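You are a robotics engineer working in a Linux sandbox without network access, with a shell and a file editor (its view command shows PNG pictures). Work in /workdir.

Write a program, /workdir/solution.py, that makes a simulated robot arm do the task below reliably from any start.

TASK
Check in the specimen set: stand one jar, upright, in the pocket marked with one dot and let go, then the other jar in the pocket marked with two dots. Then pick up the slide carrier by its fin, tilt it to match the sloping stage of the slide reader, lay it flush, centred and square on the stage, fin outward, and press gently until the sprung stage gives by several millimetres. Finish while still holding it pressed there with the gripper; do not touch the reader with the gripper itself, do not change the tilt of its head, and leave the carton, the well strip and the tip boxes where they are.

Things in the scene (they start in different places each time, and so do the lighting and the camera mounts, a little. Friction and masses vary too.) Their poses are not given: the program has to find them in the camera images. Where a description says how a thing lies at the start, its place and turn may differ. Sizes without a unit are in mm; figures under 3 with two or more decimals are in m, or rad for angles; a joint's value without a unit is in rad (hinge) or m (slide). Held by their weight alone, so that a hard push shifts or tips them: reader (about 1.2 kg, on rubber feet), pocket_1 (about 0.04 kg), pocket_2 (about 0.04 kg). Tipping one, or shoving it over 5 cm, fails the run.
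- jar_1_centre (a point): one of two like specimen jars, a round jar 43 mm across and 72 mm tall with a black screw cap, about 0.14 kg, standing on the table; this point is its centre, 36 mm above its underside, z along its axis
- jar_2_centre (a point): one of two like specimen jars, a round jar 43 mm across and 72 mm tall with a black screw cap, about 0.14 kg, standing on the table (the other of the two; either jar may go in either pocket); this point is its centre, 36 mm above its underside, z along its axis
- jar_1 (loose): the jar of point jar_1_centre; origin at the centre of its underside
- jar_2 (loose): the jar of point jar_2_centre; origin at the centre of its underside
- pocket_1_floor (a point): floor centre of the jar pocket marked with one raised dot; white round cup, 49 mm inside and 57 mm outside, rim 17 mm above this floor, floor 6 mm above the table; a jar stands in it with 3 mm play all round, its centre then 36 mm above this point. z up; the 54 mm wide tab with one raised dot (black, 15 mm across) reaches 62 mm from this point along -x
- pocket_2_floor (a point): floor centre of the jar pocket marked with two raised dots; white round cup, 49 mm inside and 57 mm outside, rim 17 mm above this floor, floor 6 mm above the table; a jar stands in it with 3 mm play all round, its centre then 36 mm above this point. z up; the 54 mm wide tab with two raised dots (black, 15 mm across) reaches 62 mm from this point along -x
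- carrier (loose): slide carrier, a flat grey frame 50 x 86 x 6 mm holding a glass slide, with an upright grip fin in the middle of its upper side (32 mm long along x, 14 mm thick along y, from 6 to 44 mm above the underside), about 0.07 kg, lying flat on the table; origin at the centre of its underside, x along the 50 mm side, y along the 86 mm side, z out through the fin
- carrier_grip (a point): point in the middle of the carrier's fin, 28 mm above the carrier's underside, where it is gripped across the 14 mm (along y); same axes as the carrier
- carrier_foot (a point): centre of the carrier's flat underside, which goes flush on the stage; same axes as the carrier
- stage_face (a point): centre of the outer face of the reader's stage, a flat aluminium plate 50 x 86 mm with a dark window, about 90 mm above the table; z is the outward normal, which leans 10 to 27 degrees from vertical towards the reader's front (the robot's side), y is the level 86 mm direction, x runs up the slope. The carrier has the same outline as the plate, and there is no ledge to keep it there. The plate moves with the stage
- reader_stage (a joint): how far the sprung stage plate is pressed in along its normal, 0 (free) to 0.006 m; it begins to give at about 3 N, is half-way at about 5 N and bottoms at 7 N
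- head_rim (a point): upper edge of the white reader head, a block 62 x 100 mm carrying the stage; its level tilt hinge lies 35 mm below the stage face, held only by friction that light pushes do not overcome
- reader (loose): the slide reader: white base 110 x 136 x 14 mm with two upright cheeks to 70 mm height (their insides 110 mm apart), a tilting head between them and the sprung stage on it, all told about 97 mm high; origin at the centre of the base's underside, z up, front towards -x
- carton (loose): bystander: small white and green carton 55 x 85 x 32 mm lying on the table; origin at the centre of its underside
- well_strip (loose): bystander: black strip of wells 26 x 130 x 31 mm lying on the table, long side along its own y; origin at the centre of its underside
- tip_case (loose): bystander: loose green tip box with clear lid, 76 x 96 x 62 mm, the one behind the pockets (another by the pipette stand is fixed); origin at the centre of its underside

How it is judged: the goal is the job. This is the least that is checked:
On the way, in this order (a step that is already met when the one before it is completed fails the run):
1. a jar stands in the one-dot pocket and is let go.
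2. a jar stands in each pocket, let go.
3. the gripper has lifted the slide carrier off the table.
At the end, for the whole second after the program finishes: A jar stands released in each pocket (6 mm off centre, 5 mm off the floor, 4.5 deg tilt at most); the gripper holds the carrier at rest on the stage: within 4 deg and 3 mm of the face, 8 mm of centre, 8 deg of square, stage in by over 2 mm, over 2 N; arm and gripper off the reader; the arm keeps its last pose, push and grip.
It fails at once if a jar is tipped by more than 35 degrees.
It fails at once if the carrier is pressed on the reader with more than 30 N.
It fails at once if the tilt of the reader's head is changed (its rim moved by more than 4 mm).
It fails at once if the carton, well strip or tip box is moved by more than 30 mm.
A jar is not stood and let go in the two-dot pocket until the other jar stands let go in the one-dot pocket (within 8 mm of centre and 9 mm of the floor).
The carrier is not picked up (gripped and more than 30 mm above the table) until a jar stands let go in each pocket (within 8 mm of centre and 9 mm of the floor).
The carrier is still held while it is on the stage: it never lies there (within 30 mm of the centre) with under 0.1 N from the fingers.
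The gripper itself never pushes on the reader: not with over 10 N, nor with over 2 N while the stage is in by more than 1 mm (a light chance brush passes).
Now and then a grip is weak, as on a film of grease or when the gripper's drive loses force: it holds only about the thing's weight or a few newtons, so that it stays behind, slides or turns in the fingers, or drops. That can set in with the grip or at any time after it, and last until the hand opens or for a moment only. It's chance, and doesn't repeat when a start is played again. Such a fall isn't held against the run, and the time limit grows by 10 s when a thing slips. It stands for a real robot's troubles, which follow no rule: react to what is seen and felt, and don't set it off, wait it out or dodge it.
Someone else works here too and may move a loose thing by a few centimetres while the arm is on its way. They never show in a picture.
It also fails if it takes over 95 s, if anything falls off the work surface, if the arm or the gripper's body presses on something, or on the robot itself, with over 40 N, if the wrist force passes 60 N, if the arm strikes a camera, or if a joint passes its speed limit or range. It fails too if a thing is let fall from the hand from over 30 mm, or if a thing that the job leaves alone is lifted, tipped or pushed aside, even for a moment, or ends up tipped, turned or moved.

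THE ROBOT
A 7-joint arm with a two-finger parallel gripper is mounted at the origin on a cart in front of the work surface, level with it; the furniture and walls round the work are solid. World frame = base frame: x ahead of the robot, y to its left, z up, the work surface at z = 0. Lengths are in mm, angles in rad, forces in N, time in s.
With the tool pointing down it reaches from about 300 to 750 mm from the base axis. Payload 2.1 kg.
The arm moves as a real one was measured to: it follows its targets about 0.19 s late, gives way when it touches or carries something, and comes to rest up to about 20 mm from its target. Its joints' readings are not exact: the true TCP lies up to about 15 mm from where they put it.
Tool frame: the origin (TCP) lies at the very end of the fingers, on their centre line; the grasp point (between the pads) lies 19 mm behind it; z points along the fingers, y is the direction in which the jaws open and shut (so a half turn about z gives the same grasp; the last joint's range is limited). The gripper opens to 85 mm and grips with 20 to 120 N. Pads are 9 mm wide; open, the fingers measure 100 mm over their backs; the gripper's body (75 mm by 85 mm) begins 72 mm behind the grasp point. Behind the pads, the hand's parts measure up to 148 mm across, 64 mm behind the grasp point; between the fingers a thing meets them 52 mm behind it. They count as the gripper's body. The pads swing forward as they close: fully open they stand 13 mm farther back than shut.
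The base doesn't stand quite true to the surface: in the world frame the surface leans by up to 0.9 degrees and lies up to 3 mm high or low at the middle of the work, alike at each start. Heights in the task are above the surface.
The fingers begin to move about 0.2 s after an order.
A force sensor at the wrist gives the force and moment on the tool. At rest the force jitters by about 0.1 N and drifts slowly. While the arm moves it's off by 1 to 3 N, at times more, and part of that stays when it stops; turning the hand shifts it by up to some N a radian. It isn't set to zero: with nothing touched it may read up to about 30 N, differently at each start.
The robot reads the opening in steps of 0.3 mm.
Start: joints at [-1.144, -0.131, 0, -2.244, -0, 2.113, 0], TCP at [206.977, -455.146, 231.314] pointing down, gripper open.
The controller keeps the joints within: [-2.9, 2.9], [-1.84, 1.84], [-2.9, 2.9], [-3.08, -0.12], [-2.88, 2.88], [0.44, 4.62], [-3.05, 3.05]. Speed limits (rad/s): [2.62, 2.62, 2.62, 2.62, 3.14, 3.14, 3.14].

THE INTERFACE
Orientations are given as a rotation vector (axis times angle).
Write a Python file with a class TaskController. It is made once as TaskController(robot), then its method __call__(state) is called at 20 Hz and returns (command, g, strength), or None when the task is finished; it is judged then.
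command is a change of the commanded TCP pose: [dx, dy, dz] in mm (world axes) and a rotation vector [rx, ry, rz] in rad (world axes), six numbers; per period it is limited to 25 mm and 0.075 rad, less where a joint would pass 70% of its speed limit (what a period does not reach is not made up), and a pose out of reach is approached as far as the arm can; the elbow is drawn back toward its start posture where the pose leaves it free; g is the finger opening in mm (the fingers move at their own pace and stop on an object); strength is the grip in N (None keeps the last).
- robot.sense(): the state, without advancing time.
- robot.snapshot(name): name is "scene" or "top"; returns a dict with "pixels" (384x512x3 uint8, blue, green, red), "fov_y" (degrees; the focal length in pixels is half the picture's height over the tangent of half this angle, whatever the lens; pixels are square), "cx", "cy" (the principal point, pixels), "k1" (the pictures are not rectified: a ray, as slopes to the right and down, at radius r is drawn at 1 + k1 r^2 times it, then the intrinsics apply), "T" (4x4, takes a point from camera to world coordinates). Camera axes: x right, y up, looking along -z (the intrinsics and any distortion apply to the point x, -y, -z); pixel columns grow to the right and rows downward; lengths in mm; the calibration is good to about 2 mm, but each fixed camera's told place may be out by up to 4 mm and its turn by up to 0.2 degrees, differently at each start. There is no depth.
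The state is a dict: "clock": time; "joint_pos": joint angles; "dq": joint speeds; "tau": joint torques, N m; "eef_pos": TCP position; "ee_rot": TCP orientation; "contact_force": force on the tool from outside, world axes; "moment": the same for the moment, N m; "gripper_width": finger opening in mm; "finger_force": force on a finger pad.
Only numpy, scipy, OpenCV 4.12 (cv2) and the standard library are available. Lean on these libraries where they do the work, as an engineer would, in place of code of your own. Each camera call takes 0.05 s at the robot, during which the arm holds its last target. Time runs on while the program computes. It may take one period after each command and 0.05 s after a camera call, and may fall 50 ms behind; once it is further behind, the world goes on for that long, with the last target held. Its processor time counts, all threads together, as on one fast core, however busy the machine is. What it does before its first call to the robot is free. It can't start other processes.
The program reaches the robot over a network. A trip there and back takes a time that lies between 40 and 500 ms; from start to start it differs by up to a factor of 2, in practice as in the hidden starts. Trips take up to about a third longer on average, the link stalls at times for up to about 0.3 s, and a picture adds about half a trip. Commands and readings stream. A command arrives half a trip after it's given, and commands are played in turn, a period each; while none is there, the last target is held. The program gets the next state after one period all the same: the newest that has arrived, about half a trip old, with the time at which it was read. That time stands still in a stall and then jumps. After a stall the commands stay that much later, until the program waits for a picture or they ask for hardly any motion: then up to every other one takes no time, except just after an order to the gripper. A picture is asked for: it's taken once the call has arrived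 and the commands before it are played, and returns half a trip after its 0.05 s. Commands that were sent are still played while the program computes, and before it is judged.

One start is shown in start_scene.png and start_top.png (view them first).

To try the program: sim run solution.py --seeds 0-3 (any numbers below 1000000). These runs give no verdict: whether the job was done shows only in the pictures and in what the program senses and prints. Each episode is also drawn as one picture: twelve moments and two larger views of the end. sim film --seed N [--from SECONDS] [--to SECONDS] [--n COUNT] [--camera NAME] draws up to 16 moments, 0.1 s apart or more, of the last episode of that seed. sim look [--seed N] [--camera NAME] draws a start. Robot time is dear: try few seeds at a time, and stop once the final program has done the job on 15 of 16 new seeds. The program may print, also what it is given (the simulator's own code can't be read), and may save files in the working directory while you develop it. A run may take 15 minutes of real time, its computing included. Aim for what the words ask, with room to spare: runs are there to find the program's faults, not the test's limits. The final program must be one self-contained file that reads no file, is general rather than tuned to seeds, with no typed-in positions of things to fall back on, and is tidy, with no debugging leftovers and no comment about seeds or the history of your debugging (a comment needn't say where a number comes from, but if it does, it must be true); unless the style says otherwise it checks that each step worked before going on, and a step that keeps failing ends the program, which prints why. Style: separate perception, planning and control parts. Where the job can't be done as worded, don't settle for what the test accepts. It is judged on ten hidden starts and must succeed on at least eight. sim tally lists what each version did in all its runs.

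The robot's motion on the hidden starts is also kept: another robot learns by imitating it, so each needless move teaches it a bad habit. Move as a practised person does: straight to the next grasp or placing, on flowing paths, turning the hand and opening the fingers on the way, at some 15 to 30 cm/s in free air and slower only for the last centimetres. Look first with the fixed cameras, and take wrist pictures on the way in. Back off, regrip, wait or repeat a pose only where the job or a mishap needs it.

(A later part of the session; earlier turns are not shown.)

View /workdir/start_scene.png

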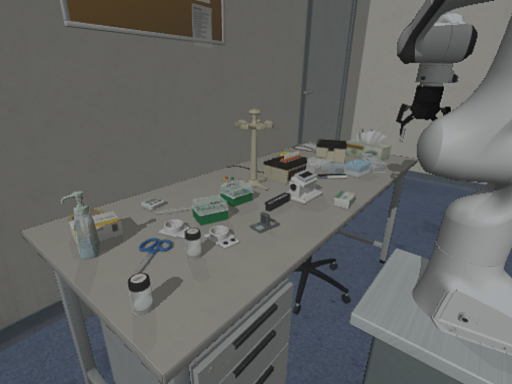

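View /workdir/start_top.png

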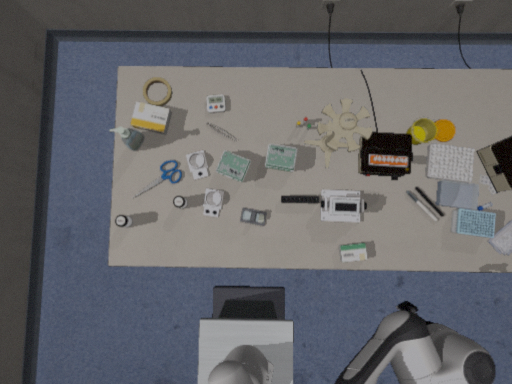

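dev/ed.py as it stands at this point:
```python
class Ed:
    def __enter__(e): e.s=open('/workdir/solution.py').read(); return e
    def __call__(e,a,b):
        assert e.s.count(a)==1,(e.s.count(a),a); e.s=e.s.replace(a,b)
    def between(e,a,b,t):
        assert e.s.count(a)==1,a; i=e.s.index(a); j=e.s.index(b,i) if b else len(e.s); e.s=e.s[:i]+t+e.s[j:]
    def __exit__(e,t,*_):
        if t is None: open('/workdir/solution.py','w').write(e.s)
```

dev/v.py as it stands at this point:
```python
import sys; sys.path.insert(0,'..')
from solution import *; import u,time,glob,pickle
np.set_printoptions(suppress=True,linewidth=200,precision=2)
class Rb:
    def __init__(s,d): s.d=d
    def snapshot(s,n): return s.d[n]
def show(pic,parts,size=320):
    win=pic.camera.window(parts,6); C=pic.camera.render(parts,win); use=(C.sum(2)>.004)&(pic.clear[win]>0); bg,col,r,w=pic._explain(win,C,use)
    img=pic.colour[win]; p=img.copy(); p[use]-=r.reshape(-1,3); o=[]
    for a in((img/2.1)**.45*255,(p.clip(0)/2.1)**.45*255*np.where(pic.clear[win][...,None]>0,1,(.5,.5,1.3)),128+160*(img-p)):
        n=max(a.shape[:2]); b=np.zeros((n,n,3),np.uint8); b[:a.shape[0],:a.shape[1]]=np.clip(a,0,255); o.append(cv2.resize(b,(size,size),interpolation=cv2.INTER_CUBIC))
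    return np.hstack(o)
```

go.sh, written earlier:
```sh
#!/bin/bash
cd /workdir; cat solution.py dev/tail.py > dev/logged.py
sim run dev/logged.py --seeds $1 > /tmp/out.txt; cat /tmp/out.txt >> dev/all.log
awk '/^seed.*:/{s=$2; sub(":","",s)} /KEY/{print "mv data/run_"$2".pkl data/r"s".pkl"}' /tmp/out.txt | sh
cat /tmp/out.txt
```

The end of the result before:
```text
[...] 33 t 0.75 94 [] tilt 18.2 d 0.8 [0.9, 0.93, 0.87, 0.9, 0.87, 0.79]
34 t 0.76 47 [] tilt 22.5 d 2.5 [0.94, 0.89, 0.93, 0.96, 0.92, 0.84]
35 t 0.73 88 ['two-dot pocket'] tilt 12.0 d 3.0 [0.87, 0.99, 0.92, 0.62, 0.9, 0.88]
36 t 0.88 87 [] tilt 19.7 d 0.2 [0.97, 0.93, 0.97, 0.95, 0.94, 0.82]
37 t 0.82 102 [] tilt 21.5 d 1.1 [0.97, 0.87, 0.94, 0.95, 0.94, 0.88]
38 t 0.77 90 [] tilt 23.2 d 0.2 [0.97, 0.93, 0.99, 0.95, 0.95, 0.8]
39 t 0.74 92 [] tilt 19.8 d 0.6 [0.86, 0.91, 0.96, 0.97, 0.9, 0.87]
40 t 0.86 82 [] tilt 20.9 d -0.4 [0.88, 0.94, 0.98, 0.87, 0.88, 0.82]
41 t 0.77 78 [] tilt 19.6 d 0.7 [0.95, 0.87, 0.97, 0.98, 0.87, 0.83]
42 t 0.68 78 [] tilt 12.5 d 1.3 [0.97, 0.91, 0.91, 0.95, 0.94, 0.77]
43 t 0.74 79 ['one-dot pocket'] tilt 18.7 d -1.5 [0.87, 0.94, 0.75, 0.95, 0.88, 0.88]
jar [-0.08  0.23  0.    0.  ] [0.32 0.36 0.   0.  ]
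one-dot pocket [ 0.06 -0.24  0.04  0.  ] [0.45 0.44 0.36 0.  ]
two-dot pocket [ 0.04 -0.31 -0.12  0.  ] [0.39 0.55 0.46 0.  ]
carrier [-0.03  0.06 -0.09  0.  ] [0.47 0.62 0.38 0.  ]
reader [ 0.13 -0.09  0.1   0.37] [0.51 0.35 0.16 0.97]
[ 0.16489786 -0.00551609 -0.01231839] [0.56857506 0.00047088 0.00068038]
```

```bash
cd /workdir/dev; python3 - <<'E'
from ed import *
with Ed() as r:
    r("0.2, 0.3               #","0.2, 0.15              #")
    r("[0, 0, 0, -0.0047, -0.012, 0]","[0, 0, 0.1, -0.0053, -0.0122, 0]")
    r("            if hull is None:","            if hull is None or not np.isfinite(hull).all():")
E
./go.sh 0-2
```

```text
seed 0: ran (34.6 s, 0.9 s of it while the program computed)
  peaks (forces smoothed over 0.04 s; joint_speed as a share of its limit): {'wrist_N': 6.18, 'joint_speed': 0.42}
  printed:
      4.6 hand [3.1 2.2 3.6] [0.4 0.5 0.7] v [8.2 2.5 1.7] cpu 0.06
      4.6   again jar True [477.  276.1] d [-0.1  0. ] [0.] score 0.79 view 1.00 cpu 0.01
      7.5   close_in 1.50s [ 2.4  2.2 -1.9] [-0.1 -0.  -0.9]
      8.1   grip True 0.55s w 39.2 ff 52.5 [ 0.2  0.1 -0.2]
     10.6 hand [ 2.5 -2.5 -0.2] [ 0.1  0.5 -0.6] v [16.6  9.3 18.3] cpu 0.02
     10.6   inhand [-0.4  0.  34.5] (array([-0.2,  0. ,  2.9]), -0.2) cpu 0.03
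     10.6   again one-dot pocket True [633.2  48.1] d [-0.8 -0.1] [-1.1] score 0.58 view 0.91 cpu 0.04
     12.1   close_in 0.46s [-0.6  0.3 -0.6] [-0.1  0.3  0.1]
     13.1   touch 1.00s True [1.9 1.6 1.5] F [-0.3  0.1  2.6]
    short 1.5001536750347881
     16.0 hand [-0.8  0.3  0.7] [-0.  -0.1 -0.1] v [  8.3 -10.6  -0.4] cpu 0.04
     16.0   again jar True [498.5 354.4] d [ 0.1 -0.1] [0.] score 0.79 view 1.00 cpu 0.01
     18.9   close_in 1.51s [ 2.5 -0.5 -1.6] [-0.5 -0.3  0.2]
     19.5   grip True 0.60s w 39.2 ff 53.2 [ 0.3 -0.5  1. ]
     21.3 hand [ 0.   0.5 -1.9] [-0.2  0.2  0.1] v [0.9 6.4 0.3] cpu 0.05
     21.3   inhand [-1.5  0.  34.3] (array([-0.1,  0. , -0.4]), -0.1) cpu 0.03
     21.3   again two-dot pocket True [516.  157.4] d [-0.   0.1] [0.] score 0.59 view 0.92 cpu 0.03
     23.9   close_in 1.50s [-2.2 -0.4 -0.6] [ 0.1 -0.  -0. ]
     25.4   touch 1.45s True [1.1 1.3 0.4] F [-0.9 -0.2  2.9]
    short 0.37707358373908306
     28.1   KF REJECT [-2.1  4.7  1.2  0.   0.  -0. ]
     28.1 hand [-1.3 -0.9  5.1] [ 1.4  1.  -0.2] v [-0.   2.6 -0.1] cpu 0.07
     28.1   again carrier True [435.2  33. ] d [-0.2 -0.1] [0.] score 0.70 view 1.00 cpu 0.03
     31.2   close_in 1.30s [-0.2 -1.3  1.3] [-0.3 -0.2  0.4]
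     31.9   grip True 0.70s w 12.3 ff 50.5 [ 0.1 -0.2 -0.9]
    Giving up: the load slipped from the fingers.
    KEY 469.470
seed 1: ran (12.96 s, 0.81 s of it while the program computed)
  peaks (forces smoothed over 0.04 s; joint_speed as a share of its limit): {'wrist_N': 5.78, 'joint_speed': 0.28}
  printed:
      5.0 hand [1.3 0.4 1.4] [-0.3 -0.2  0.1] v [8.6 3.9 2.6] cpu 0.03
      5.0   again jar True [368.8 360.3] d [ 0. -0.] [0.] score 0.91 view 1.00 cpu 0.01
      7.9   close_in 1.51s [ 1.4  2.2 -2.5] [-0.2 -0.1 -1.1]
      8.4   grip True 0.55s w 39.9 ff 28.8 [-0.   2.3 -7.4]
     11.2 hand [ 0.2 -0.7 -0.3] [ 0.  -0.3 -0.5] v [10.5  7.2  8.5] cpu 0.02
     11.2   inhand [ 0.4  0.  34.8] (array([-0.2,  0. ,  2.6]), -0.2) cpu 0.02
     11.2   again one-dot pocket False [504.7 -44.6] d [0. 0.] [0.] score 0.36 view 0.91 cpu 0.02
    Giving up: not seen.
    KEY 471.694
seed 2: ran (12.71 s, 0.72 s of it while the program computed)
  peaks (forces smoothed over 0.04 s; joint_speed as a share of its limit): {'wrist_N': 9.46, 'joint_speed': 0.26}; upsets: ['jar_1 was moved 19 mm at 3.8 s']
  printed:
      4.5 hand [0.3 0.5 4.4] [0.2 0.1 0.1] v [8.3 1.3 2.5] cpu 0.05
      4.5   again jar True [451.  260.7] MOVED [17.1 -9.4] [0.] score 0.80 view 1.00 cpu 0.01
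      6.3   close_in 0.25s [-1.5  0.2  1.3] [-0.1  0.3 -0. ]
      6.8   grip True 0.55s w 38.5 ff 51.0 [ 0.9  0.2 -0.1]
      9.5 hand [ 0.4 -2.3 -0. ] [ 0.3  0.7 -0.4] v [17.   0.9 14.7] cpu 0.02
      9.5   inhand [-3.4  0.  36.5] (array([-1.5,  0. ,  3.6]), -1.6) cpu 0.04
      9.5   again one-dot pocket True [552.8 -46.5] MOVED [-0.4  7. ] [8.4] score 0.76 view 0.85 cpu 0.04
     10.6   close_in 0.11s [ 0.6 -0.2  4.5] [0.  0.  0.2]
     11.2   touch 0.60s True [ 2.1  1.  16.9] F [-2.9 -0.4  8.6]
    short 16.936239707667795
    Giving up: not in.
    KEY 456.448
seed 0 drawn, picture: /workdir/pics/film_49_0.png
seed 1 drawn, picture: /workdir/pics/film_49_1.png
seed 2 drawn, picture: /workdir/pics/film_49_2.png
3 run
```

```bash
cd /workdir/dev; cat > tk.py <<'E'
from v import *
np.set_printoptions(precision=1)
L=pickle.load(open('../data/r%s.pkl'%sys.argv[1],'rb')); a,b=map(float,sys.argv[2:4]); n=int(sys.argv[4]) if len(sys.argv)>4 else 2
for t in L['ticks'][::n]:
    s=t['st']
    if a<=s['clock']<=b: print('%.2f %.2f'%(s['clock'],t['t']),t['ph'][-22:],t['true'][0],'e',s['eef_pos']-t['wanted'][0],'trim',t['trim'][:3],'F',t['F'],'g %.0f %.1f ff %.1f'%(t['g'],s['gripper_width'],s['finger_force']))
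E
python3 tk.py 0 3.9 13.4 2; echo; python3 tk.py 0 31.2 35 2; echo; python3 tk.py 1 7.8 9.2 2
cat > sh.py <<'E'
from v import *
ims=[]
for a in sys.argv[1:]:
    i,k=a.split(':'); S=pickle.load(open('../data/r%s.pkl'%i,'rb'))['shots'][int(k)]
    ims.append(u.crop(S['shot']['pixels'],*u.proj(S['shot'],S['st']['eef_pos']+[0,0,10])[0],60,640,1.5))
cv2.imwrite('/tmp/a.png',u.mont(ims,3))
E
python3 sh.py 0:2 0:3 0:5 0:6 1:3 2:3
```

View /tmp/a.png

```text
3.92 3.92 pick [415.1 129.6 136.2] e [-44.6 -98.9  19.7] trim [-0.   0.2  0.1] F [-0.3  0.6 -0.1] g 68 67.9 ff 0.0
4.03 4.03 pick [424.4 153.6 132.7] e [-43.4 -96.3  21.2] trim [-0.   0.2  0.1] F [-0.7  0.5 -0.1] g 68 67.9 ff 0.0
4.12 4.12 pick [433.7 177.7 129.2] e [-39.6 -86.9  23.5] trim [-0.   0.2  0.1] F [-0.4 -0.8  0.3] g 68 67.9 ff 0.0
4.22 4.22 pick [443.5 202.6 125.5] e [-32.4 -68.8  24.6] trim [-0.   0.2  0.1] F [-0.3 -1.1  0.2] g 68 67.9 ff 0.0
4.32 4.32 pick [451.9 225.8 121.5] e [-24.7 -47.5  22.9] trim [-0.   0.2  0.1] F [-0.3  0.2  0.3] g 68 67.9 ff 0.0
4.42 4.42 pick [459.5 247.6 115.5] e [-17.2 -25.8  17.5] trim [-0.   0.2  0.1] F [-1.2  1.8  0.3] g 68 67.9 ff 0.0
4.53 4.53 pick/look_at/wait [464.8 263.1 107.3] e [-11.8 -10.    9.5] trim [-0.   0.2  0.1] F [-0.   1.9 -0.4] g 68 67.9 ff 0.0
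4.62 4.62 pick/look_at/wait [467.4 269.5 100.3] e [-9.3 -3.5  2.6] trim [0.3 0.2 0.1] F [ 0.1  1.2 -0.7] g 68 67.9 ff 0.0
5.03 5.03 pick/move [472.6 269.9  95.6] e [0.1 0.2 0.4] trim [4.2 4.  3.1] F [-0.4 -0.6  0.3] g 68 67.9 ff 0.0
5.12 5.13 pick/move [472.7 270.3  95.7] e [-0.6 -0.3  2.6] trim [4.2 4.  3.1] F [-0.5 -0.5  0.5] g 68 67.9 ff 0.0
5.22 5.23 pick/move [472.7 270.4  95.7] e [-2.3 -2.7  8.4] trim [4.2 4.  3.1] F [-0.5 -0.6  0.6] g 68 67.9 ff 0.0
5.33 5.33 pick/move [473.1 269.9  95.5] e [-3.4 -5.5 16. ] trim [4.1 3.9 3.1] F [-0.5 -0.7  0.4] g 68 67.9 ff 0.0
5.43 5.43 pick/move [474.2 269.5  94.8] e [-2.8 -6.5 24.2] trim [3.9 3.9 3.1] F [-0.4 -0.6  0.6] g 68 67.9 ff 0.0
5.53 5.53 pick/move [476.1 270.6  93.9] e [-0.9 -5.5 32.2] trim [3.8 3.9 3.1] F [-0.3 -0.8  1. ] g 68 67.9 ff 0.0
5.63 5.63 pick/move [478.  272.8  90.5] e [ 1.  -3.3 37.8] trim [3.6 3.9 3.1] F [-0.7 -0.4  1.3] g 68 67.9 ff 0.0
5.73 5.73 pick/move [479.2 274.9  83.9] e [ 2.1 -1.2 39.9] trim [3.3 3.9 3.1] F [ 0.2 -0.7  1.8] g 68 67.9 ff 0.0
5.83 5.83 pick/move [479.6 276.1  74.9] e [ 2.6 -0.  37.3] trim [3.  3.9 3.1] F [ 0.  -0.9  1. ] g 68 67.9 ff 0.0
5.92 5.93 pick/move [479.8 276.6  65.8] e [ 2.7  0.4 30.5] trim [2.7 3.8 3.1] F [ 0.1 -0.9  1.5] g 68 67.9 ff 0.0
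6.03 6.03 pick/move [479.6 276.8  55.1] e [ 2.6  0.7 20.1] trim [2.4 3.6 3.1] F [ 0.1 -0.2  0.9] g 68 67.9 ff 0.0
6.13 6.13 pick/close_in [479.3 276.9  46.3] e [ 2.2  0.8 11.3] trim [2.2 3.3 3.1] F [-0.4 -0.3  0.1] g 68 67.9 ff 0.0
6.22 6.23 pick/close_in [478.8 276.8  40.4] e [1.8 0.7 5.4] trim [2.  3.1 3.1] F [-0.4 -0.9  0.5] g 68 67.9 ff 0.0
6.33 6.33 pick/close_in [478.6 276.6  37. ] e [1.5 0.5 2. ] trim [1.9 2.9 3.1] F [-0.6 -0.5  0.3] g 68 67.9 ff 0.0
6.43 6.43 pick/close_in [478.8 276.4  36.3] e [1.8 0.3 1.3] trim [1.7 2.8 3.1] F [-0.2 -0.4  0.4] g 68 67.9 ff 0.0
6.53 6.53 pick/close_in [479.  276.3  35.9] e [2.  0.2 0.9] trim [1.5 2.7 2.9] F [-0.4 -0.5  0.8] g 68 67.9 ff 0.0
6.62 6.63 pick/close_in [479.3 276.4  35.6] e [2.2 0.3 0.6] trim [1.1 2.7 2.8] F [-0.4 -0.4  0.8] g 68 67.9 ff 0.0
6.72 6.73 pick/close_in [479.5 276.6  35.2] e [2.4 0.5 0.2] trim [0.8 2.6 2.8] F [-0.2 -0.3  0.8] g 68 67.9 ff 0.0
6.83 6.83 pick/close_in [479.5 276.8  34.9] e [ 2.5  0.7 -0.1] trim [0.4 2.5 2.8] F [-0.4 -0.3  0.6] g 68 67.9 ff 0.0
6.92 6.93 pick/close_in [479.6 277.   34.6] e [ 2.5  0.9 -0.4] trim [-0.   2.3  2.8] F [-0.5 -0.1  0.8] g 68 67.9 ff 0.0
7.03 7.03 pick/close_in [479.6 277.3  34.3] e [ 2.6  1.2 -0.7] trim [-0.4  2.1  3. ] F [-0.5 -0.4  0.7] g 68 67.9 ff 0.0
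7.12 7.13 pick/close_in [479.6 277.6  34. ] e [ 2.5  1.5 -1. ] trim [-0.8  1.9  3.1] F [-0.5 -0.3  0.8] g 68 67.9 ff 0.0
7.22 7.23 pick/close_in [479.5 277.8  33.8] e [ 2.5  1.7 -1.2] trim [-1.3  1.6  3.3] F [-0.4 -0.2  0.8] g 68 67.9 ff 0.0
7.33 7.33 pick/close_in [479.5 278.1  33.6] e [ 2.5  2.  -1.4] trim [-1.7  1.2  3.5] F [-0.1 -0.4  0.6] g 68 67.9 ff 0.0
7.43 7.43 pick/close_in [479.4 278.3  33.4] e [ 2.4  2.2 -1.6] trim [-2.1  0.9  3.8] F [-0.1 -0.5  0.6] g 68 67.9 ff 0.0
7.53 7.53 pick/close_in [479.4 278.3  33.2] e [ 2.4  2.2 -1.8] trim [-2.4  0.5  4.1] F [-0.  -0.4  0.5] g 68 67.9 ff 0.0
7.62 7.63 pick/grip [479.3 278.2  33. ] e [ 2.3  2.1 -2. ] trim [-2.8  0.2  4.4] F [ 0.1 -0.4  0.4] g 0 67.9 ff 0.0
7.73 7.73 pick/grip [479.2 277.9  32.8] e [ 2.1  1.7 -2.2] trim [-3.2 -0.2  4.8] F [-0.  -0.2  0.5] g 0 67.9 ff 0.0
7.83 7.83 pick/grip [478.9 277.5  33. ] e [ 1.8  1.4 -2.1] trim [-3.5 -0.4  5.2] F [ 0.1 -0.2  0.5] g 0 67.9 ff 0.0
7.93 7.93 pick/grip [478.6 277.1  33.3] e [ 1.5  1.  -1.7] trim [-3.8 -0.6  5.5] F [ 0.2 -0.1  0.6] g 0 66.5 ff 0.0
8.03 8.03 pick/grip [478.2 276.8  33.8] e [ 1.1  0.6 -1.3] trim [-4.  -0.7  5.7] F [-0.1 -0.5  0.5] g 0 52.2 ff 0.0
8.13 8.13 stand_jar/move [478.4 276.8  35. ] e [ 1.3  0.6 -0.2] trim [-4.2 -0.8  5.8] F [ 0.1  0.1 -0.1] g 0 39.2 ff 52.5
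8.23 8.23 stand_jar/move [478.  276.6  36. ] e [ 0.9  0.4 -1.2] trim [-4.4 -0.9  5.6] F [-0.2 -0.1 -0.5] g 0 39.2 ff 52.3
8.33 8.33 stand_jar/move [477.1 276.1  35.4] e [ 0.1 -0.1 -8.1] trim [-4.4 -0.9  5.6] F [-0.2 -0.3 -0.6] g 0 38.9 ff 51.7
8.43 8.43 stand_jar/move [476.8 275.9  35.2] e [ -0.3  -0.3 -20.9] trim [-4.4 -0.9  5.5] F [-0.4 -0.2 -0.7] g 0 40.2 ff 29.3
8.53 8.53 stand_jar/move [476.7 275.8  35.3] e [ -0.3  -0.3 -38. ] trim [-4.3 -0.8  5.5] F [-0.4 -0.3 -0.8] g 0 40.2 ff 28.0
8.63 8.63 stand_jar/move [477.1 276.3  36.6] e [ -0.2   0.4 -55.2] trim [-4.3 -0.8  5.5] F [-0.4 -0.6 -1.9] g 0 40.2 ff 27.9
8.73 8.73 stand_jar/move [479.2 277.8  41.8] e [  0.2   4.5 -66.9] trim [-4.5 -1.   5.5] F [ 0.1 -0.3 -2. ] g 0 40.2 ff 27.9
8.82 8.83 stand_jar/move [480.1 278.6  51.3] e [ -4.4  13.1 -69.6] trim [-4.8 -1.2  5.5] F [ 0.4  0.1 -2.7] g 0 40.2 ff 27.9
8.93 8.93 stand_jar/move [479.3 278.1  68.5] e [-15.5  27.7 -58.5] trim [-4.9 -1.2  5.5] F [-1.1 -0.1 -2.3] g 0 40.2 ff 27.9
9.03 9.03 stand_jar/move [479.1 276.7  88.2] e [-29.6  46.4 -40.6] trim [-5.  -1.2  5.5] F [-0.6 -0.5 -0.2] g 0 40.2 ff 27.9
9.13 9.13 stand_jar/move [481.  272.4 107.6] e [-42.9  64.2 -21.4] trim [-5.  -1.2  5.5] F [-0.7  0.2 -0.1] g 0 40.2 ff 27.9
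9.22 9.23 stand_jar/move [485.9 263.7 121.3] e [-53.2  77.7  -7.7] trim [-5.  -1.2  5.5] F [-1.2  0.6 -0.2] g 0 40.2 ff 27.9
9.33 9.33 stand_jar/move [496.4 246.1 130. ] e [-58.   82.4   1. ] trim [-5.  -1.2  5.5] F [-0.7  0.8 -0.1] g 0 40.2 ff 27.9
9.43 9.43 stand_jar/move [508.4 225.4 132.5] e [-61.4  84.    3.5] trim [-5.  -1.2  5.5] F [-0.7  0.6  0.1] g 0 40.2 ff 27.9
9.53 9.53 stand_jar/move [523.7 197.4 133.5] e [-61.4  78.2   4.6] trim [-5.  -1.2  5.5] F [-0.1  0.  -0.7] g 0 40.2 ff 27.9
9.62 9.63 stand_jar/move [537.1 174.  133.8] e [-63.1  77.    5. ] trim [-5.  -1.2  5.4] F [ 0.7 -0.6 -0.7] g 0 40.2 ff 27.9
9.73 9.73 stand_jar/move [552.1 150.  133.6] e [-62.2  73.4   6.3] trim [-5.  -1.2  5.4] F [ 0.4 -1.1 -0.9] g 0 40.2 ff 27.9
9.83 9.83 stand_jar/move [564.9 131.  133.3] e [-60.2  70.1  11.5] trim [-5.  -1.2  5.4] F [-0.2  0.1 -1.1] g 0 40.2 ff 27.9
9.93 9.93 stand_jar/move [578.4 111.7 133.2] e [-52.7  59.5  22.5] trim [-5.  -1.2  5.4] F [-1.2  0.2 -1.5] g 0 40.2 ff 27.9
10.03 10.03 stand_jar/move [592.5  91.  133.1] e [-40.6  41.8  35.8] trim [-5.  -1.2  5.3] F [-0.7  1.2 -1.8] g 0 40.2 ff 27.9
10.13 10.13 stand_jar/move [606.1  70.8 131.5] e [-27.3  22.   44.5] trim [-5.  -1.2  5.3] F [ 0.5 -0.  -1.2] g 0 40.2 ff 27.9
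10.22 10.23 stand_jar/move [616.1  55.5 126.7] e [-17.4   6.7  44.4] trim [-5.  -1.2  5.3] F [-0.3 -0.5 -0.1] g 0 40.2 ff 27.9
10.33 10.33 stand_jar/move [620.8  44.6 115.2] e [-12.6  -4.2  34.1] trim [-5.  -1.   5.3] F [ 0.4 -1.7 -0.7] g 0 40.2 ff 27.9
10.43 10.43 stand_jar/look_at/wait [620.7  41.5 101.7] e [-12.8  -7.2  20.6] trim [-4.4 -0.4  5.3] F [ 0.2 -1.  -1.3] g 0 40.2 ff 27.9
10.52 10.53 stand_jar/look_at/wait [620.5  41.6  91.3] e [-13.   -6.9  10.2] trim [-2.9  0.5  5.3] F [ 0.1 -0.3 -1.5] g 0 40.2 ff 27.9
10.62 10.98 stand_jar/move [624.7  44.2  82.3] e [-4.9 -3.1 -0.7] trim [6.7 4.  3.4] F [0.2 0.  0.1] g 0 40.2 ff 27.9
11.08 11.08 stand_jar/move [625.4  44.5  82.9] e [0.1 0.1 1.4] trim [6.7 4.  3.4] F [-0.1  0.1  0.3] g 0 40.2 ff 27.9
11.18 11.18 stand_jar/move [625.5  44.5  82.9] e [-2.3 -1.   4.9] trim [6.7 4.  3.4] F [-0.3  0.1  0.1] g 0 40.2 ff 27.9
11.28 11.28 stand_jar/move [625.5  44.5  83. ] e [-5.8 -2.4 10.7] trim [6.6 3.9 3.4] F [-0.3  0.   0.1] g 0 40.2 ff 27.9
11.38 11.38 stand_jar/move [625.4  44.7  82.7] e [-7.7 -3.  15.6] trim [6.6 3.9 3.3] F [-0.5  0.   0.2] g 0 40.2 ff 27.9
11.48 11.48 stand_jar/move [625.6  45.3  81.7] e [-7.8 -2.6 17.9] trim [6.6 3.9 3.2] F [-0.5  0.1  0.1] g 0 40.2 ff 27.9
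11.57 11.58 stand_jar/move [627.1  46.3  79.2] e [-6.4 -1.5 16.6] trim [6.6 3.9 3.2] F [-0.4  0.2  0.7] g 0 40.2 ff 27.9
11.68 11.68 stand_jar/move [629.2  47.5  74.5] e [-4.3 -0.3 12. ] trim [6.6 3.9 3.2] F [-0.3 -0.2  1.2] g 0 40.2 ff 27.9
11.78 11.78 stand_jar/close_in [630.7  48.1  68.3] e [-2.8  0.3  5.8] trim [6.6 3.8 3.2] F [ 0.4 -0.2  0.5] g 0 40.2 ff 27.9
11.88 11.88 stand_jar/close_in [631.3  48.1  63.6] e [-2.2  0.3  1.2] trim [6.7 3.7 3.2] F [-0.2 -0.1 -0.1] g 0 40.2 ff 27.9
11.98 11.98 stand_jar/close_in [631.7  48.   61.4] e [-1.8  0.2 -1. ] trim [7.  3.6 3.4] F [0.4 0.1 0.1] g 0 40.2 ff 27.9
12.07 12.08 stand_jar/close_in [632.1  48.   61.3] e [-1.4  0.2 -1.2] trim [7.3 3.6 3.6] F [-0.   0.1  0.1] g 0 40.2 ff 27.9
12.18 12.18 stand_jar/touch_down [632.8  48.1  61.9] e [-0.6  0.3  0. ] trim [7.4 3.5 3.6] F [-0.   0.1  0.1] g 0 40.2 ff 27.9
12.28 12.28 stand_jar/touch_down [633.3  48.1  62.3] e [-0.2  0.3  3.4] trim [7.5 3.5 3.6] F [-0.2  0.3  0.2] g 0 40.2 ff 27.9
12.38 12.38 stand_jar/touch_down [633.6  48.2  62.5] e [0.1 0.3 8.1] trim [7.5 3.4 3.6] F [-0.3  0.4  0.3] g 0 40.2 ff 27.9
12.48 12.48 stand_jar/touch_down [633.8  48.1  62.6] e [ 0.4  0.3 12.7] trim [7.4 3.4 3.6] F [-0.3  0.3  0.3] g 0 40.2 ff 27.9
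12.58 12.58 stand_jar/touch_down [634.3  48.1  62.2] e [ 0.8  0.3 16.7] trim [7.3 3.3 3.6] F [-0.1  0.4  0.4] g 0 40.2 ff 27.9
12.68 12.68 stand_jar/touch_down [634.9  48.1  60.3] e [ 1.4  0.2 17.8] trim [7.1 3.3 3.6] F [-0.4  0.1  0.7] g 0 40.2 ff 27.9
12.78 12.78 stand_jar/touch_down [635.3  48.   56.8] e [ 1.8  0.2 16.4] trim [6.8 3.2 3.6] F [-0.1  0.2  0.5] g 0 40.2 ff 27.9
12.88 12.88 stand_jar/touch_down [635.6  47.8  51.5] e [ 2.1  0.  12.4] trim [6.5 3.2 3.6] F [-0.4  0.1  0.7] g 0 40.2 ff 27.9
12.98 12.98 stand_jar/touch_down [635.6  47.8  46.6] e [ 2.2 -0.   8.9] trim [6.1 3.1 3.6] F [-0.  -0.3  0.3] g 0 40.2 ff 27.9
13.08 13.08 stand_jar/touch_down [635.5  47.7  42.8] e [ 2.  -0.1  6.5] trim [5.8 3.1 3.6] F [ 0.3 -0.1  0.3] g 0 40.2 ff 27.9
13.18 13.18 stand_jar/release [635.9  47.9  42. ] e [2.4 0.1 6.4] trim [5.4 3.  3.6] F [-0.3  0.1  2.6] g 64 40.2 ff 28.2
13.28 13.28 stand_jar/release [635.9  47.9  41.9] e [2.4 0.  6.4] trim [5.  3.  3.6] F [-0.3 -0.1  1.6] g 64 40.2 ff 27.9
13.38 13.38 stand_jar/release [635.9  47.9  41.9] e [2.5 0.1 6.4] trim [4.6 3.  3.6] F [-0.5 -0.1  2.3] g 64 40.2 ff 27.9

31.23 31.23 pick/close_in [434.7  31.4  13.2] e [-0.4 -1.6  1.2] trim [ 6.3  2.9 -0.3] F [0.2 0.1 0.1] g 42 41.9 ff 0.0
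31.32 31.33 pick/grip [435.2  32.   13.4] e [ 0.  -1.   1.4] trim [ 6.3  3.1 -0.5] F [ 0.2  0.2 -0.2] g 0 41.9 ff 0.0
31.43 31.43 pick/grip [435.7  32.6  13.5] e [ 0.5 -0.5  1.5] trim [ 6.2  3.2 -0.8] F [-0.1 -0.   0. ] g 0 41.9 ff 0.0
31.52 31.53 pick/grip [436.1  33.   13.5] e [ 0.9 -0.1  1.5] trim [ 6.1  3.2 -1.1] F [-0.1  0.2  0.1] g 0 41.9 ff 0.0
31.62 31.63 pick/grip [436.3  33.4  13.4] e [1.2 0.3 1.4] trim [ 5.9  3.2 -1.3] F [-0.3  0.1  0.2] g 0 41.9 ff 0.0
31.73 31.73 pick/grip [436.5  33.7  13.1] e [1.3 0.6 1.1] trim [ 5.7  3.1 -1.5] F [-0.1  0.2  0.2] g 0 41.9 ff 0.0
31.81 31.83 pick/grip [436.6  33.9  12.9] e [1.4 0.8 0.9] trim [ 5.4  3.  -1.7] F [-0.1  0.3  0.2] g 0 34.8 ff 0.0
31.93 31.93 pick/grip [436.6  34.2  12.6] e [1.4 1.  0.6] trim [ 5.2  2.8 -1.8] F [-0.1  0.2 -0. ] g 0 17.4 ff 0.0
32.02 32.03 press_carrier/move [437.7  34.3  13.3] e [2.5 1.2 0.5] trim [ 4.8  2.6 -2. ] F [0.3 0.1 0.4] g 0 12.3 ff 50.2
32.12 32.13 press_carrier/move [437.8  34.3  13. ] e [ 2.6  1.1 -3.5] trim [ 4.4  2.4 -2.2] F [-0.   0.1  1.4] g 0 12.3 ff 50.5
32.22 32.23 press_carrier/move [437.8  34.3  13. ] e [  2.6   1.2 -13.1] trim [ 3.9  2.2 -2.3] F [0.1 0.1 0.4] g 0 13.6 ff 12.3
32.33 32.33 press_carrier/move [437.8  34.3  12.9] e [  2.6   1.1 -28.4] trim [ 3.5  2.  -2.4] F [0.2 0.1 0.4] g 0 13.6 ff 8.8
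32.42 32.43 press_carrier/move [437.7  34.3  12.9] e [  2.6   1.1 -46.7] trim [ 3.1  1.9 -2.4] F [0.3 0.2 0.4] g 0 13.6 ff 8.8
32.52 32.53 press_carrier/move [437.8  34.3  12.9] e [  2.6   1.1 -65.6] trim [ 2.6  1.7 -2.4] F [0.1 0.2 0.2] g 0 13.6 ff 8.7
32.62 32.63 press_carrier/move [438.2  34.4  13.1] e [  3.1   1.3 -84.4] trim [ 2.2  1.5 -2.3] F [-0.3 -0.  -0.9] g 0 13.6 ff 8.5
32.73 32.73 press_carrier/move [439.1  34.7  15.6] e [   3.9    1.8 -100.7] trim [ 2.   1.4 -2.1] F [-0.  -0.  -1.5] g 0 13.6 ff 8.1
32.82 32.82 press_carrier/move [439.7  35.4  23. ] e [   4.1    5.4 -110.3] trim [ 1.8  1.4 -1.7] F [-0.2 -0.2 -1.6] g 0 13.6 ff 6.6
32.92 32.92 press_carrier/move [441.1  36.8  39.5] e [   4.6   16.1 -106.1] trim [ 1.6  1.3 -1.4] F [ 0.1 -0.5 -2.4] g 0 13.3 ff 7.3
33.02 33.02  [442.5  38.4  60. ] e [  5.3  25.1 -89.6] trim [ 1.5  1.3 -1.2] F [ 0.2  0.1 -1.1] g 0 0.3 ff 0.0

7.85 7.85 pick/close_in [370.7 362.6  32.6] e [ 1.9  2.2 -2.4] trim [-2.6  0.2  4.1] F [ 0.1 -0.3  0.4] g 68 67.9 ff 0.0
7.95 7.95 pick/grip [370.2 362.6  32.5] e [ 1.4  2.2 -2.5] trim [-2.9 -0.2  4.5] F [ 0.4 -0.5  0.2] g 0 67.9 ff 0.0
8.05 8.05 pick/grip [369.8 362.4  32.6] e [ 1.   2.1 -2.4] trim [-3.1 -0.5  4.9] F [ 0.3 -0.4  0.2] g 0 67.9 ff 0.0
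8.15 8.15 pick/grip [369.3 362.2  33. ] e [ 0.5  1.8 -2. ] trim [-3.2 -0.8  5.3] F [ 0.3 -0.4  0.4] g 0 67.9 ff 0.0
8.25 8.25 pick/grip [369.  361.8  33.5] e [ 0.2  1.4 -1.5] trim [-3.2 -1.1  5.6] F [ 0.2 -0.1  0.1] g 0 67.9 ff 0.0
8.34 8.35 pick/grip [368.9 361.4  34. ] e [ 0.1  1.  -1. ] trim [-3.2 -1.3  5.7] F [ 0.2 -0.5  0.1] g 0 63.4 ff 0.0
8.45 8.45 pick/grip [368.8 360.9  34.6] e [-0.   0.5 -0.5] trim [-3.2 -1.4  5.8] F [ 0.3 -0.3 -0.1] g 0 47.1 ff 0.0
8.55 8.55 stand_jar/move [369.4 361.1  36.2] e [0.6 0.7 0.4] trim [-3.3 -1.5  5.8] F [-1.  -0.4  3.4] g 0 38.9 ff 52.2
8.65 8.65 stand_jar/move [368.6 360.2  36. ] e [-0.2 -0.2 -3.6] trim [-3.3 -1.5  5.6] F [ 0.6  1.1 -5.4] g 0 38.9 ff 52.2
8.75 8.75 stand_jar/move [368.1 359.5  35.4] e [ -0.8  -0.9 -13.7] trim [-3.2 -1.4  5.5] F [ 0.7  0.8 -5.3] g 0 38.9 ff 52.3
8.85 8.85 stand_jar/move [368.1 359.5  35.4] e [ -0.9  -0.7 -28.7] trim [-3.  -1.2  5.5] F [ 0.6  0.8 -4.3] g 0 38.9 ff 52.4
8.95 8.95 stand_jar/move [368.1 359.6  35.6] e [ -1.7   2.2 -44.7] trim [-2.9 -1.   5.5] F [ 0.5  0.8 -5.5] g 0 38.9 ff 52.3
9.05 9.05 stand_jar/move [368.7 360.5  37.6] e [ -4.1  12.  -55.1] trim [-2.9 -1.   5.5] F [ 0.8  0.6 -6.5] g 0 38.9 ff 52.3
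9.15 9.15 stand_jar/move [370.3 362.4  44. ] e [ -8.3  31.1 -54.9] trim [-3.  -1.2  5.5] F [ 0.8  0.6 -6.3] g 0 38.9 ff 52.3
```

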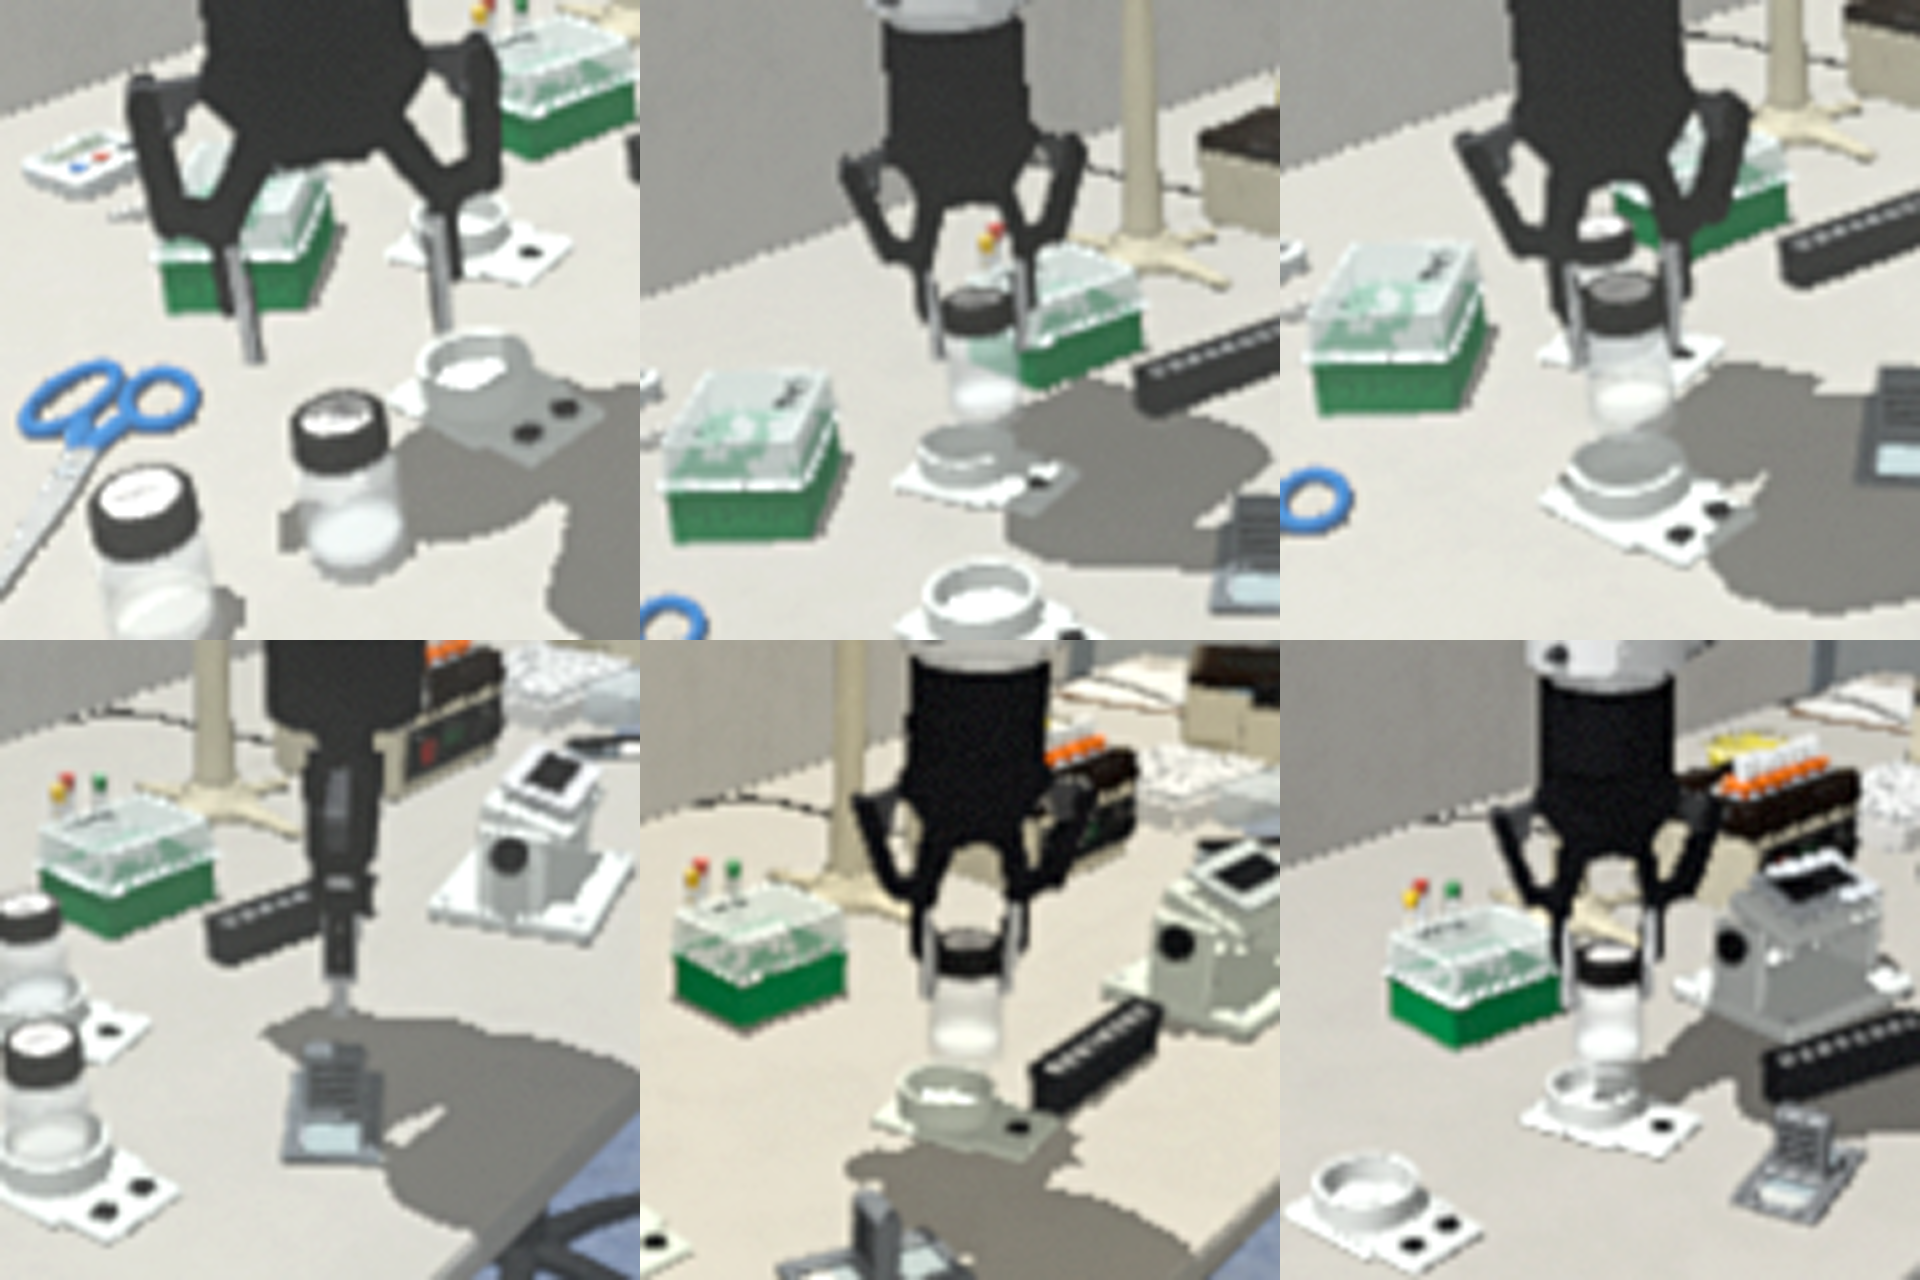

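```bash
cd /workdir/dev; export OMP_NUM_THREADS=1 OPENBLAS_NUM_THREADS=1; cat > id0.py <<'E'
from v import *
log,P=pickle.load(open('../data/probe_469.470.pkl','rb'))
L=pickle.load(open('../data/r0.pkl','rb'))['ticks']
S=[l[0] for l in log]+[t['st'] for t in L if t['g']>0]
q=np.array([s['joint_pos'] for s in S]);dq=np.array([s['dq'] for s in S]);tau=np.array([s['tau'] for s in S])
def grav(q):
    fr=Pose(np.zeros(3),np.eye(3));F=[]
    for (a,d,t),an in zip(LINKS,q):
        l=turn((t*np.pi/2,0,0)); fr=fr@Pose(l@(a,0,d),l@turn(UP*an)); F.append(fr)
    Y=np.zeros((7,7,3))
    for j in range(7):
        for i in range(j,7): Y[j,i]=np.cross(F[i].R.T,UP)@F[j].R[:,2]
    return Y.reshape(7,21)
Y=np.array([np.c_[grav(a),np.eye(7),np.diag(np.tanh(b/.01)),np.diag(b)] for a,b in zip(q,dq)])
x=np.linalg.lstsq(Y.reshape(-1,42),tau.ravel(),rcond=1e-6)[0]; print(x[21:].reshape(3,7),(tau-Y@x).std(0))
r=tau-Y[...,:21]@x[:21]
im=np.full((7*200,len(S)*1+20,3),255,np.uint8)
for j in range(7):
    for y,c in((np.clip(dq[:,j]*600,-95,95),(0,0,255)),(r[:,j]*40,(255,0,0)),(0*r[:,j],(0,0,0))):
        cv2.polylines(im,[np.c_[np.arange(len(S)),j*200+100-y].astype(np.int32)],False,c)
cv2.imwrite('/tmp/a.png',im)
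for l in log[375:470:8]: print(round(l[0]['clock'],2),np.round(l[0]['joint_pos']*1000),l[0]['dq']*1000)
E
python3 id0.py
```

View /tmp/a.png

```text
[[ -0.3  -25.83  -0.02  24.99  -0.31  25.22  -0.01]
 [  0.94   1.14   0.71   1.16   0.8    0.84   0.51]
 [ -0.48  -0.4    1.46  -0.48  -0.18  -0.45  -0.04]] [0.64 0.81 0.55 0.58 0.38 0.49 0.26]
22.68 [  869.  -248.    83. -2386.    20.  2143.  1759.] [ 27.15   0.84 -26.59   1.01   0.12   0.33   3.61]
23.55 [  885.  -248.    67. -2386.    20.  2143.  1761.] [ 0.05  0.36 -0.19  0.02 -0.08  0.57 -0.03]
23.95 [  888.  -248.    64. -2386.    20.  2143.  1761.] [ 19.37  -0.11 -18.34  -0.34   0.83  -0.84   2.66]
24.36 [  894.  -248.    58. -2386.    20.  2143.  1762.] [ 3.87 -0.17 -2.46 -0.13  0.29 -0.15  0.39]
25.47 [  904.  -248.    48. -2386.    20.  2143.  1763.] [-0.05 -0.18 -0.19 -0.13  0.09  0.06  0.03]
25.87 [  907.  -248.    45. -2386.    20.  2143.  1764.] [ 12.67  -0.09 -13.31  -0.45  -0.58   1.04   1.22]
26.27 [  912.  -248.    40. -2386.    20.  2143.  1765.] [ 10.99   0.08 -10.31  -0.31  -0.73  -0.61   2.01]
27.15 [  917.  -248.    36. -2386.    20.  2143.  1765.] [ 0.37 -0.45  0.37 -0.39  0.2   0.17  0.38]
27.56 [  917.  -248.    31. -2387.    19.  2143.  1765.] [  0.19  -0.15 -65.65 -13.1  -37.1    0.92   0.17]
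27.96 [  894.  -239.   -55. -2398.   -11.  2148.  1665.] [-222.02  114.58 -324.26   -4.18  -75.84  117.53 -615.61]
28.35 [  773.  -128.  -200. -2372.   -22.  2242.  1343.] [-359.68  467.92 -343.61  267.22   -0.28  212.25 -907.92]
28.75 [  620.   101.  -277. -2193.    30.  2284.  1010.] [-382.31  582.95  -30.38  524.48  191.37   10.81 -656.9 ]
```

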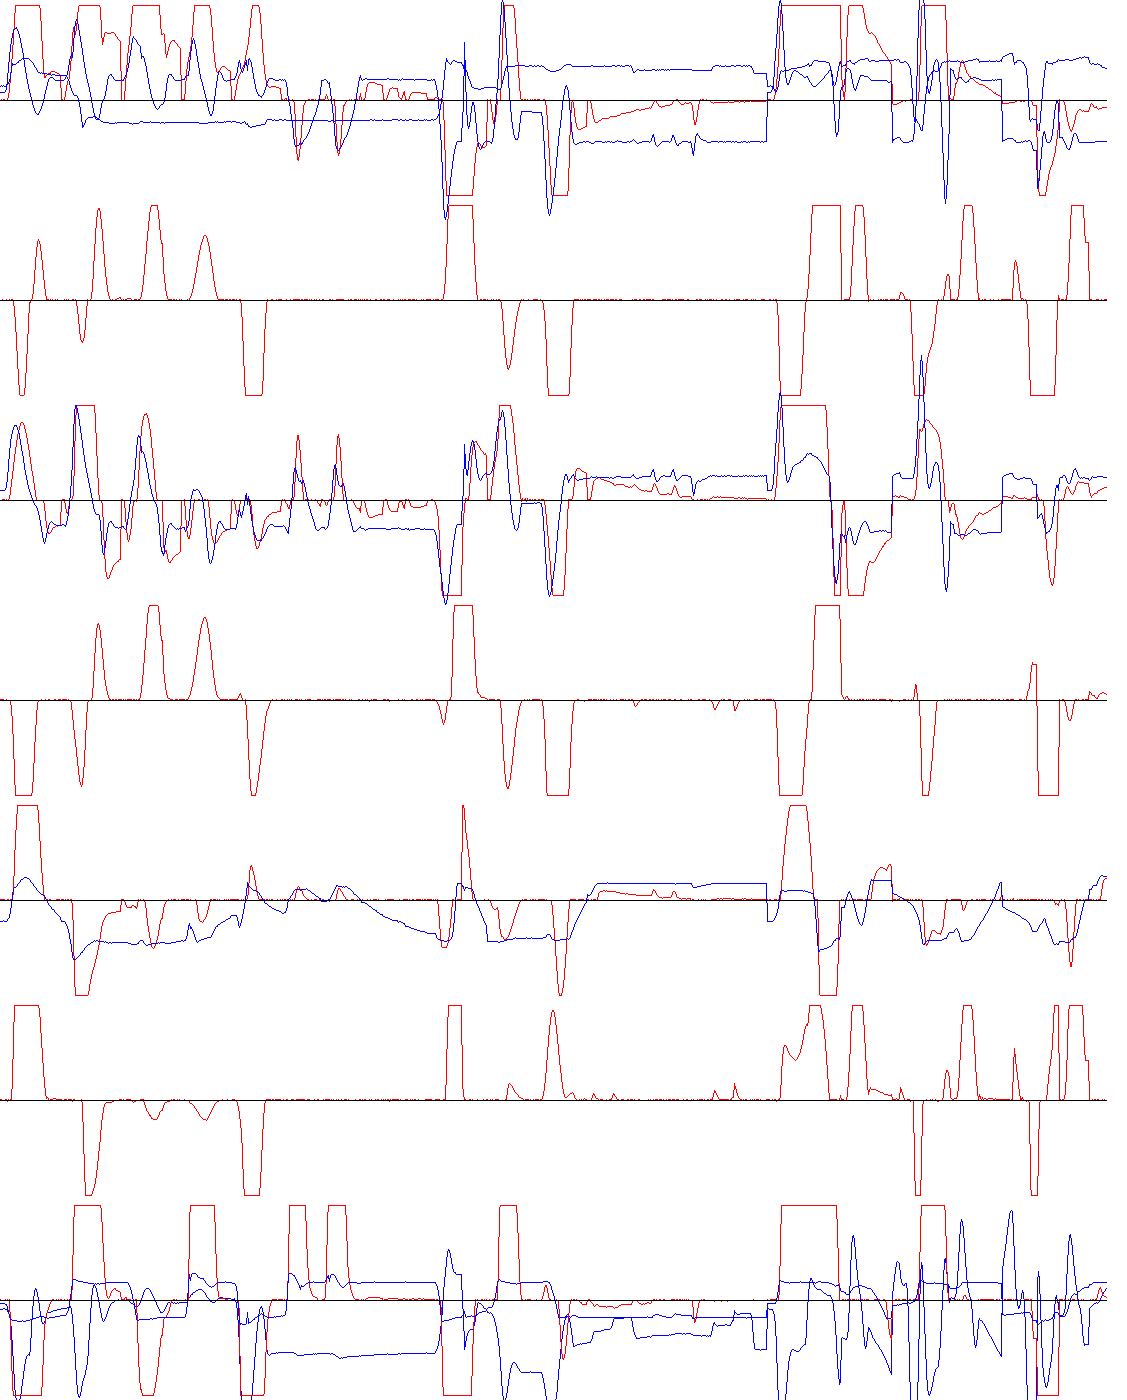

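```bash
cd /workdir/dev; export OMP_NUM_THREADS=1 OPENBLAS_NUM_THREADS=1; cat > kin.py <<'E'
from v import *
Q0=np.array([-1.144,-0.131,0,-2.244,0,2.113,0])
def frames(q):
    fr=Pose(np.zeros(3),np.eye(3));F=[]
    for (a,d,t),an in zip(LINKS,q):
        l=turn((t*np.pi/2,0,0)); fr=fr@Pose(l@(a,0,d),l@turn(UP*an)); F.append(fr)
    return F
def grav(q):
    F=frames(q); Y=np.zeros((7,7,3))
    for j in range(7):
        for i in range(j,7): Y[j,i]=np.cross(F[i].R.T,UP)@F[j].R[:,2]
    return Y.reshape(7,21)
def Jm(q,back=0):
    t,a,o=forward_kinematics(q); return t,np.c_[np.cross(a,t.p-back*t.R[:,2]-o)/1000,a].T
def ik(q,p,R,a):
    t,J=Jm(q); q=q+a*(np.eye(7)-np.linalg.pinv(J)@J)@(Q0-q)
    for _ in range(3):
        t,J=Jm(q); q=q+np.linalg.pinv(J)@np.r_[(p-t.p)/1000,rotvec_of(R@t.R.T)]
    return q
def massreg(q):
    F=frames(q); ax=np.array([f.R[:,2] for f in F]); o=np.array([f.p for f in F]); out=[]
    for i,c in[(2,(40,0,-40)),(3,(-50,100,0)),(4,(0,30,-100)),(5,(60,0,0)),(6,(0,0,80)),(6,(0,0,170))]:
        J=np.cross(ax,F[i].apply(np.array(c,float))-o).T/1000; J[:,i+1:]=0; out.append(J.T@J)
    return np.array(out+[np.diag(e) for e in np.eye(7)])
E
cat > id1.py <<'E'
from kin import *
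log,P=pickle.load(open('../data/probe_469.470.pkl','rb'))
S=[l[0] for l in log]; t=np.array([s['clock'] for s in S]); q=np.array([s['joint_pos'] for s in S]);dq=np.array([s['dq'] for s in S]);tau=np.array([s['tau'] for s in S])
n=len(S); k=np.arange(n); ok=np.ones(n,bool)
for p in P: ok[p['k']:p['k']+6]=False
def QD(a):
    o=[];x=Q0
    for l in log: x=ik(x,l[1],turn(l[2]),a); o.append(x)
    return np.array(o)
sh=lambda X,d:np.column_stack([np.interp(k-d,k,c) for c in X.T])
G=np.array([grav(a) for a in q])
def reg(qd,d,back,pr=False):
    e=sh(qd,d)-q; Y=[]
    for i in range(n):
        J=JJ[back][i]; A=J[:3].T@J[:3];B=J[3:].T@J[3:]
        Y.append(np.c_[G[i],np.diag(e[i]),-np.diag(dq[i]),A@e[i],B@e[i],-A@dq[i],-B@dq[i],np.eye(7)[:,[0,2,4,6]]])
    Y=np.array(Y); x=np.linalg.lstsq(Y[ok].reshape(-1,Y.shape[2]),tau[ok].ravel(),rcond=1e-7)[0]
    if pr: print(x[21:28],x[28:35],x[35:],(tau-Y@x)[ok].std(0))
    return (tau-Y@x)[ok].std()
JJ={b:[Jm(a,b)[1] for a in q] for b in(0,191.4)}
R=[]
for a in(.01,.015,.02,.025,.03,.04,.05):
    qd=QD(a); r=min((reg(qd,d,b),a,d,b) for d in(2,2.5,3,3.25,3.5,3.75,4,4.5) for b in JJ); R.append(r); print(r,(sh(qd,7)-q)[ok].std(0)*1000)
_,a,d,b=min(R); reg(QD(a),d,b,True)
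E
python3 id1.py
```

```text
(np.float64(0.5650512220844), 0.01, 4.5, 0) [324.98 135.95 300.84  31.95 282.7   53.28 202.44]
(np.float64(0.5653165302967771), 0.015, 4.5, 0) [328.44 140.02 301.4   32.22 282.63  56.76 202.31]
(np.float64(0.5649231347935234), 0.02, 4.5, 0) [329.84 141.62 301.14  32.25 281.96  58.6  201.82]
(np.float64(0.5643253443161043), 0.025, 4.5, 0) [330.37 142.07 300.67  32.2  281.03  59.59 201.18]
(np.float64(0.5637184109490241), 0.03, 4.5, 0) [330.52 142.01 300.18  32.11 280.06  60.13 200.55]
(np.float64(0.5626828539676288), 0.04, 4.5, 0) [330.34 141.41 299.27  31.94 278.33  60.63 199.46]
(np.float64(0.5619000550441537), 0.05, 4.5, 0) [329.89 140.71 298.45  31.78 276.96  60.81 198.63]
[ 0.22  4.77 -0.06 17.57  1.01  7.17  0.28] [-3.78 -0.92 -7.39  2.22 -4.74 -1.4  -0.47] [-15.03   1.17  -0.18   0.15  -0.1    0.2   -0.23  -0.11] [0.82 0.6  0.62 0.48 0.47 0.48 0.34]
```

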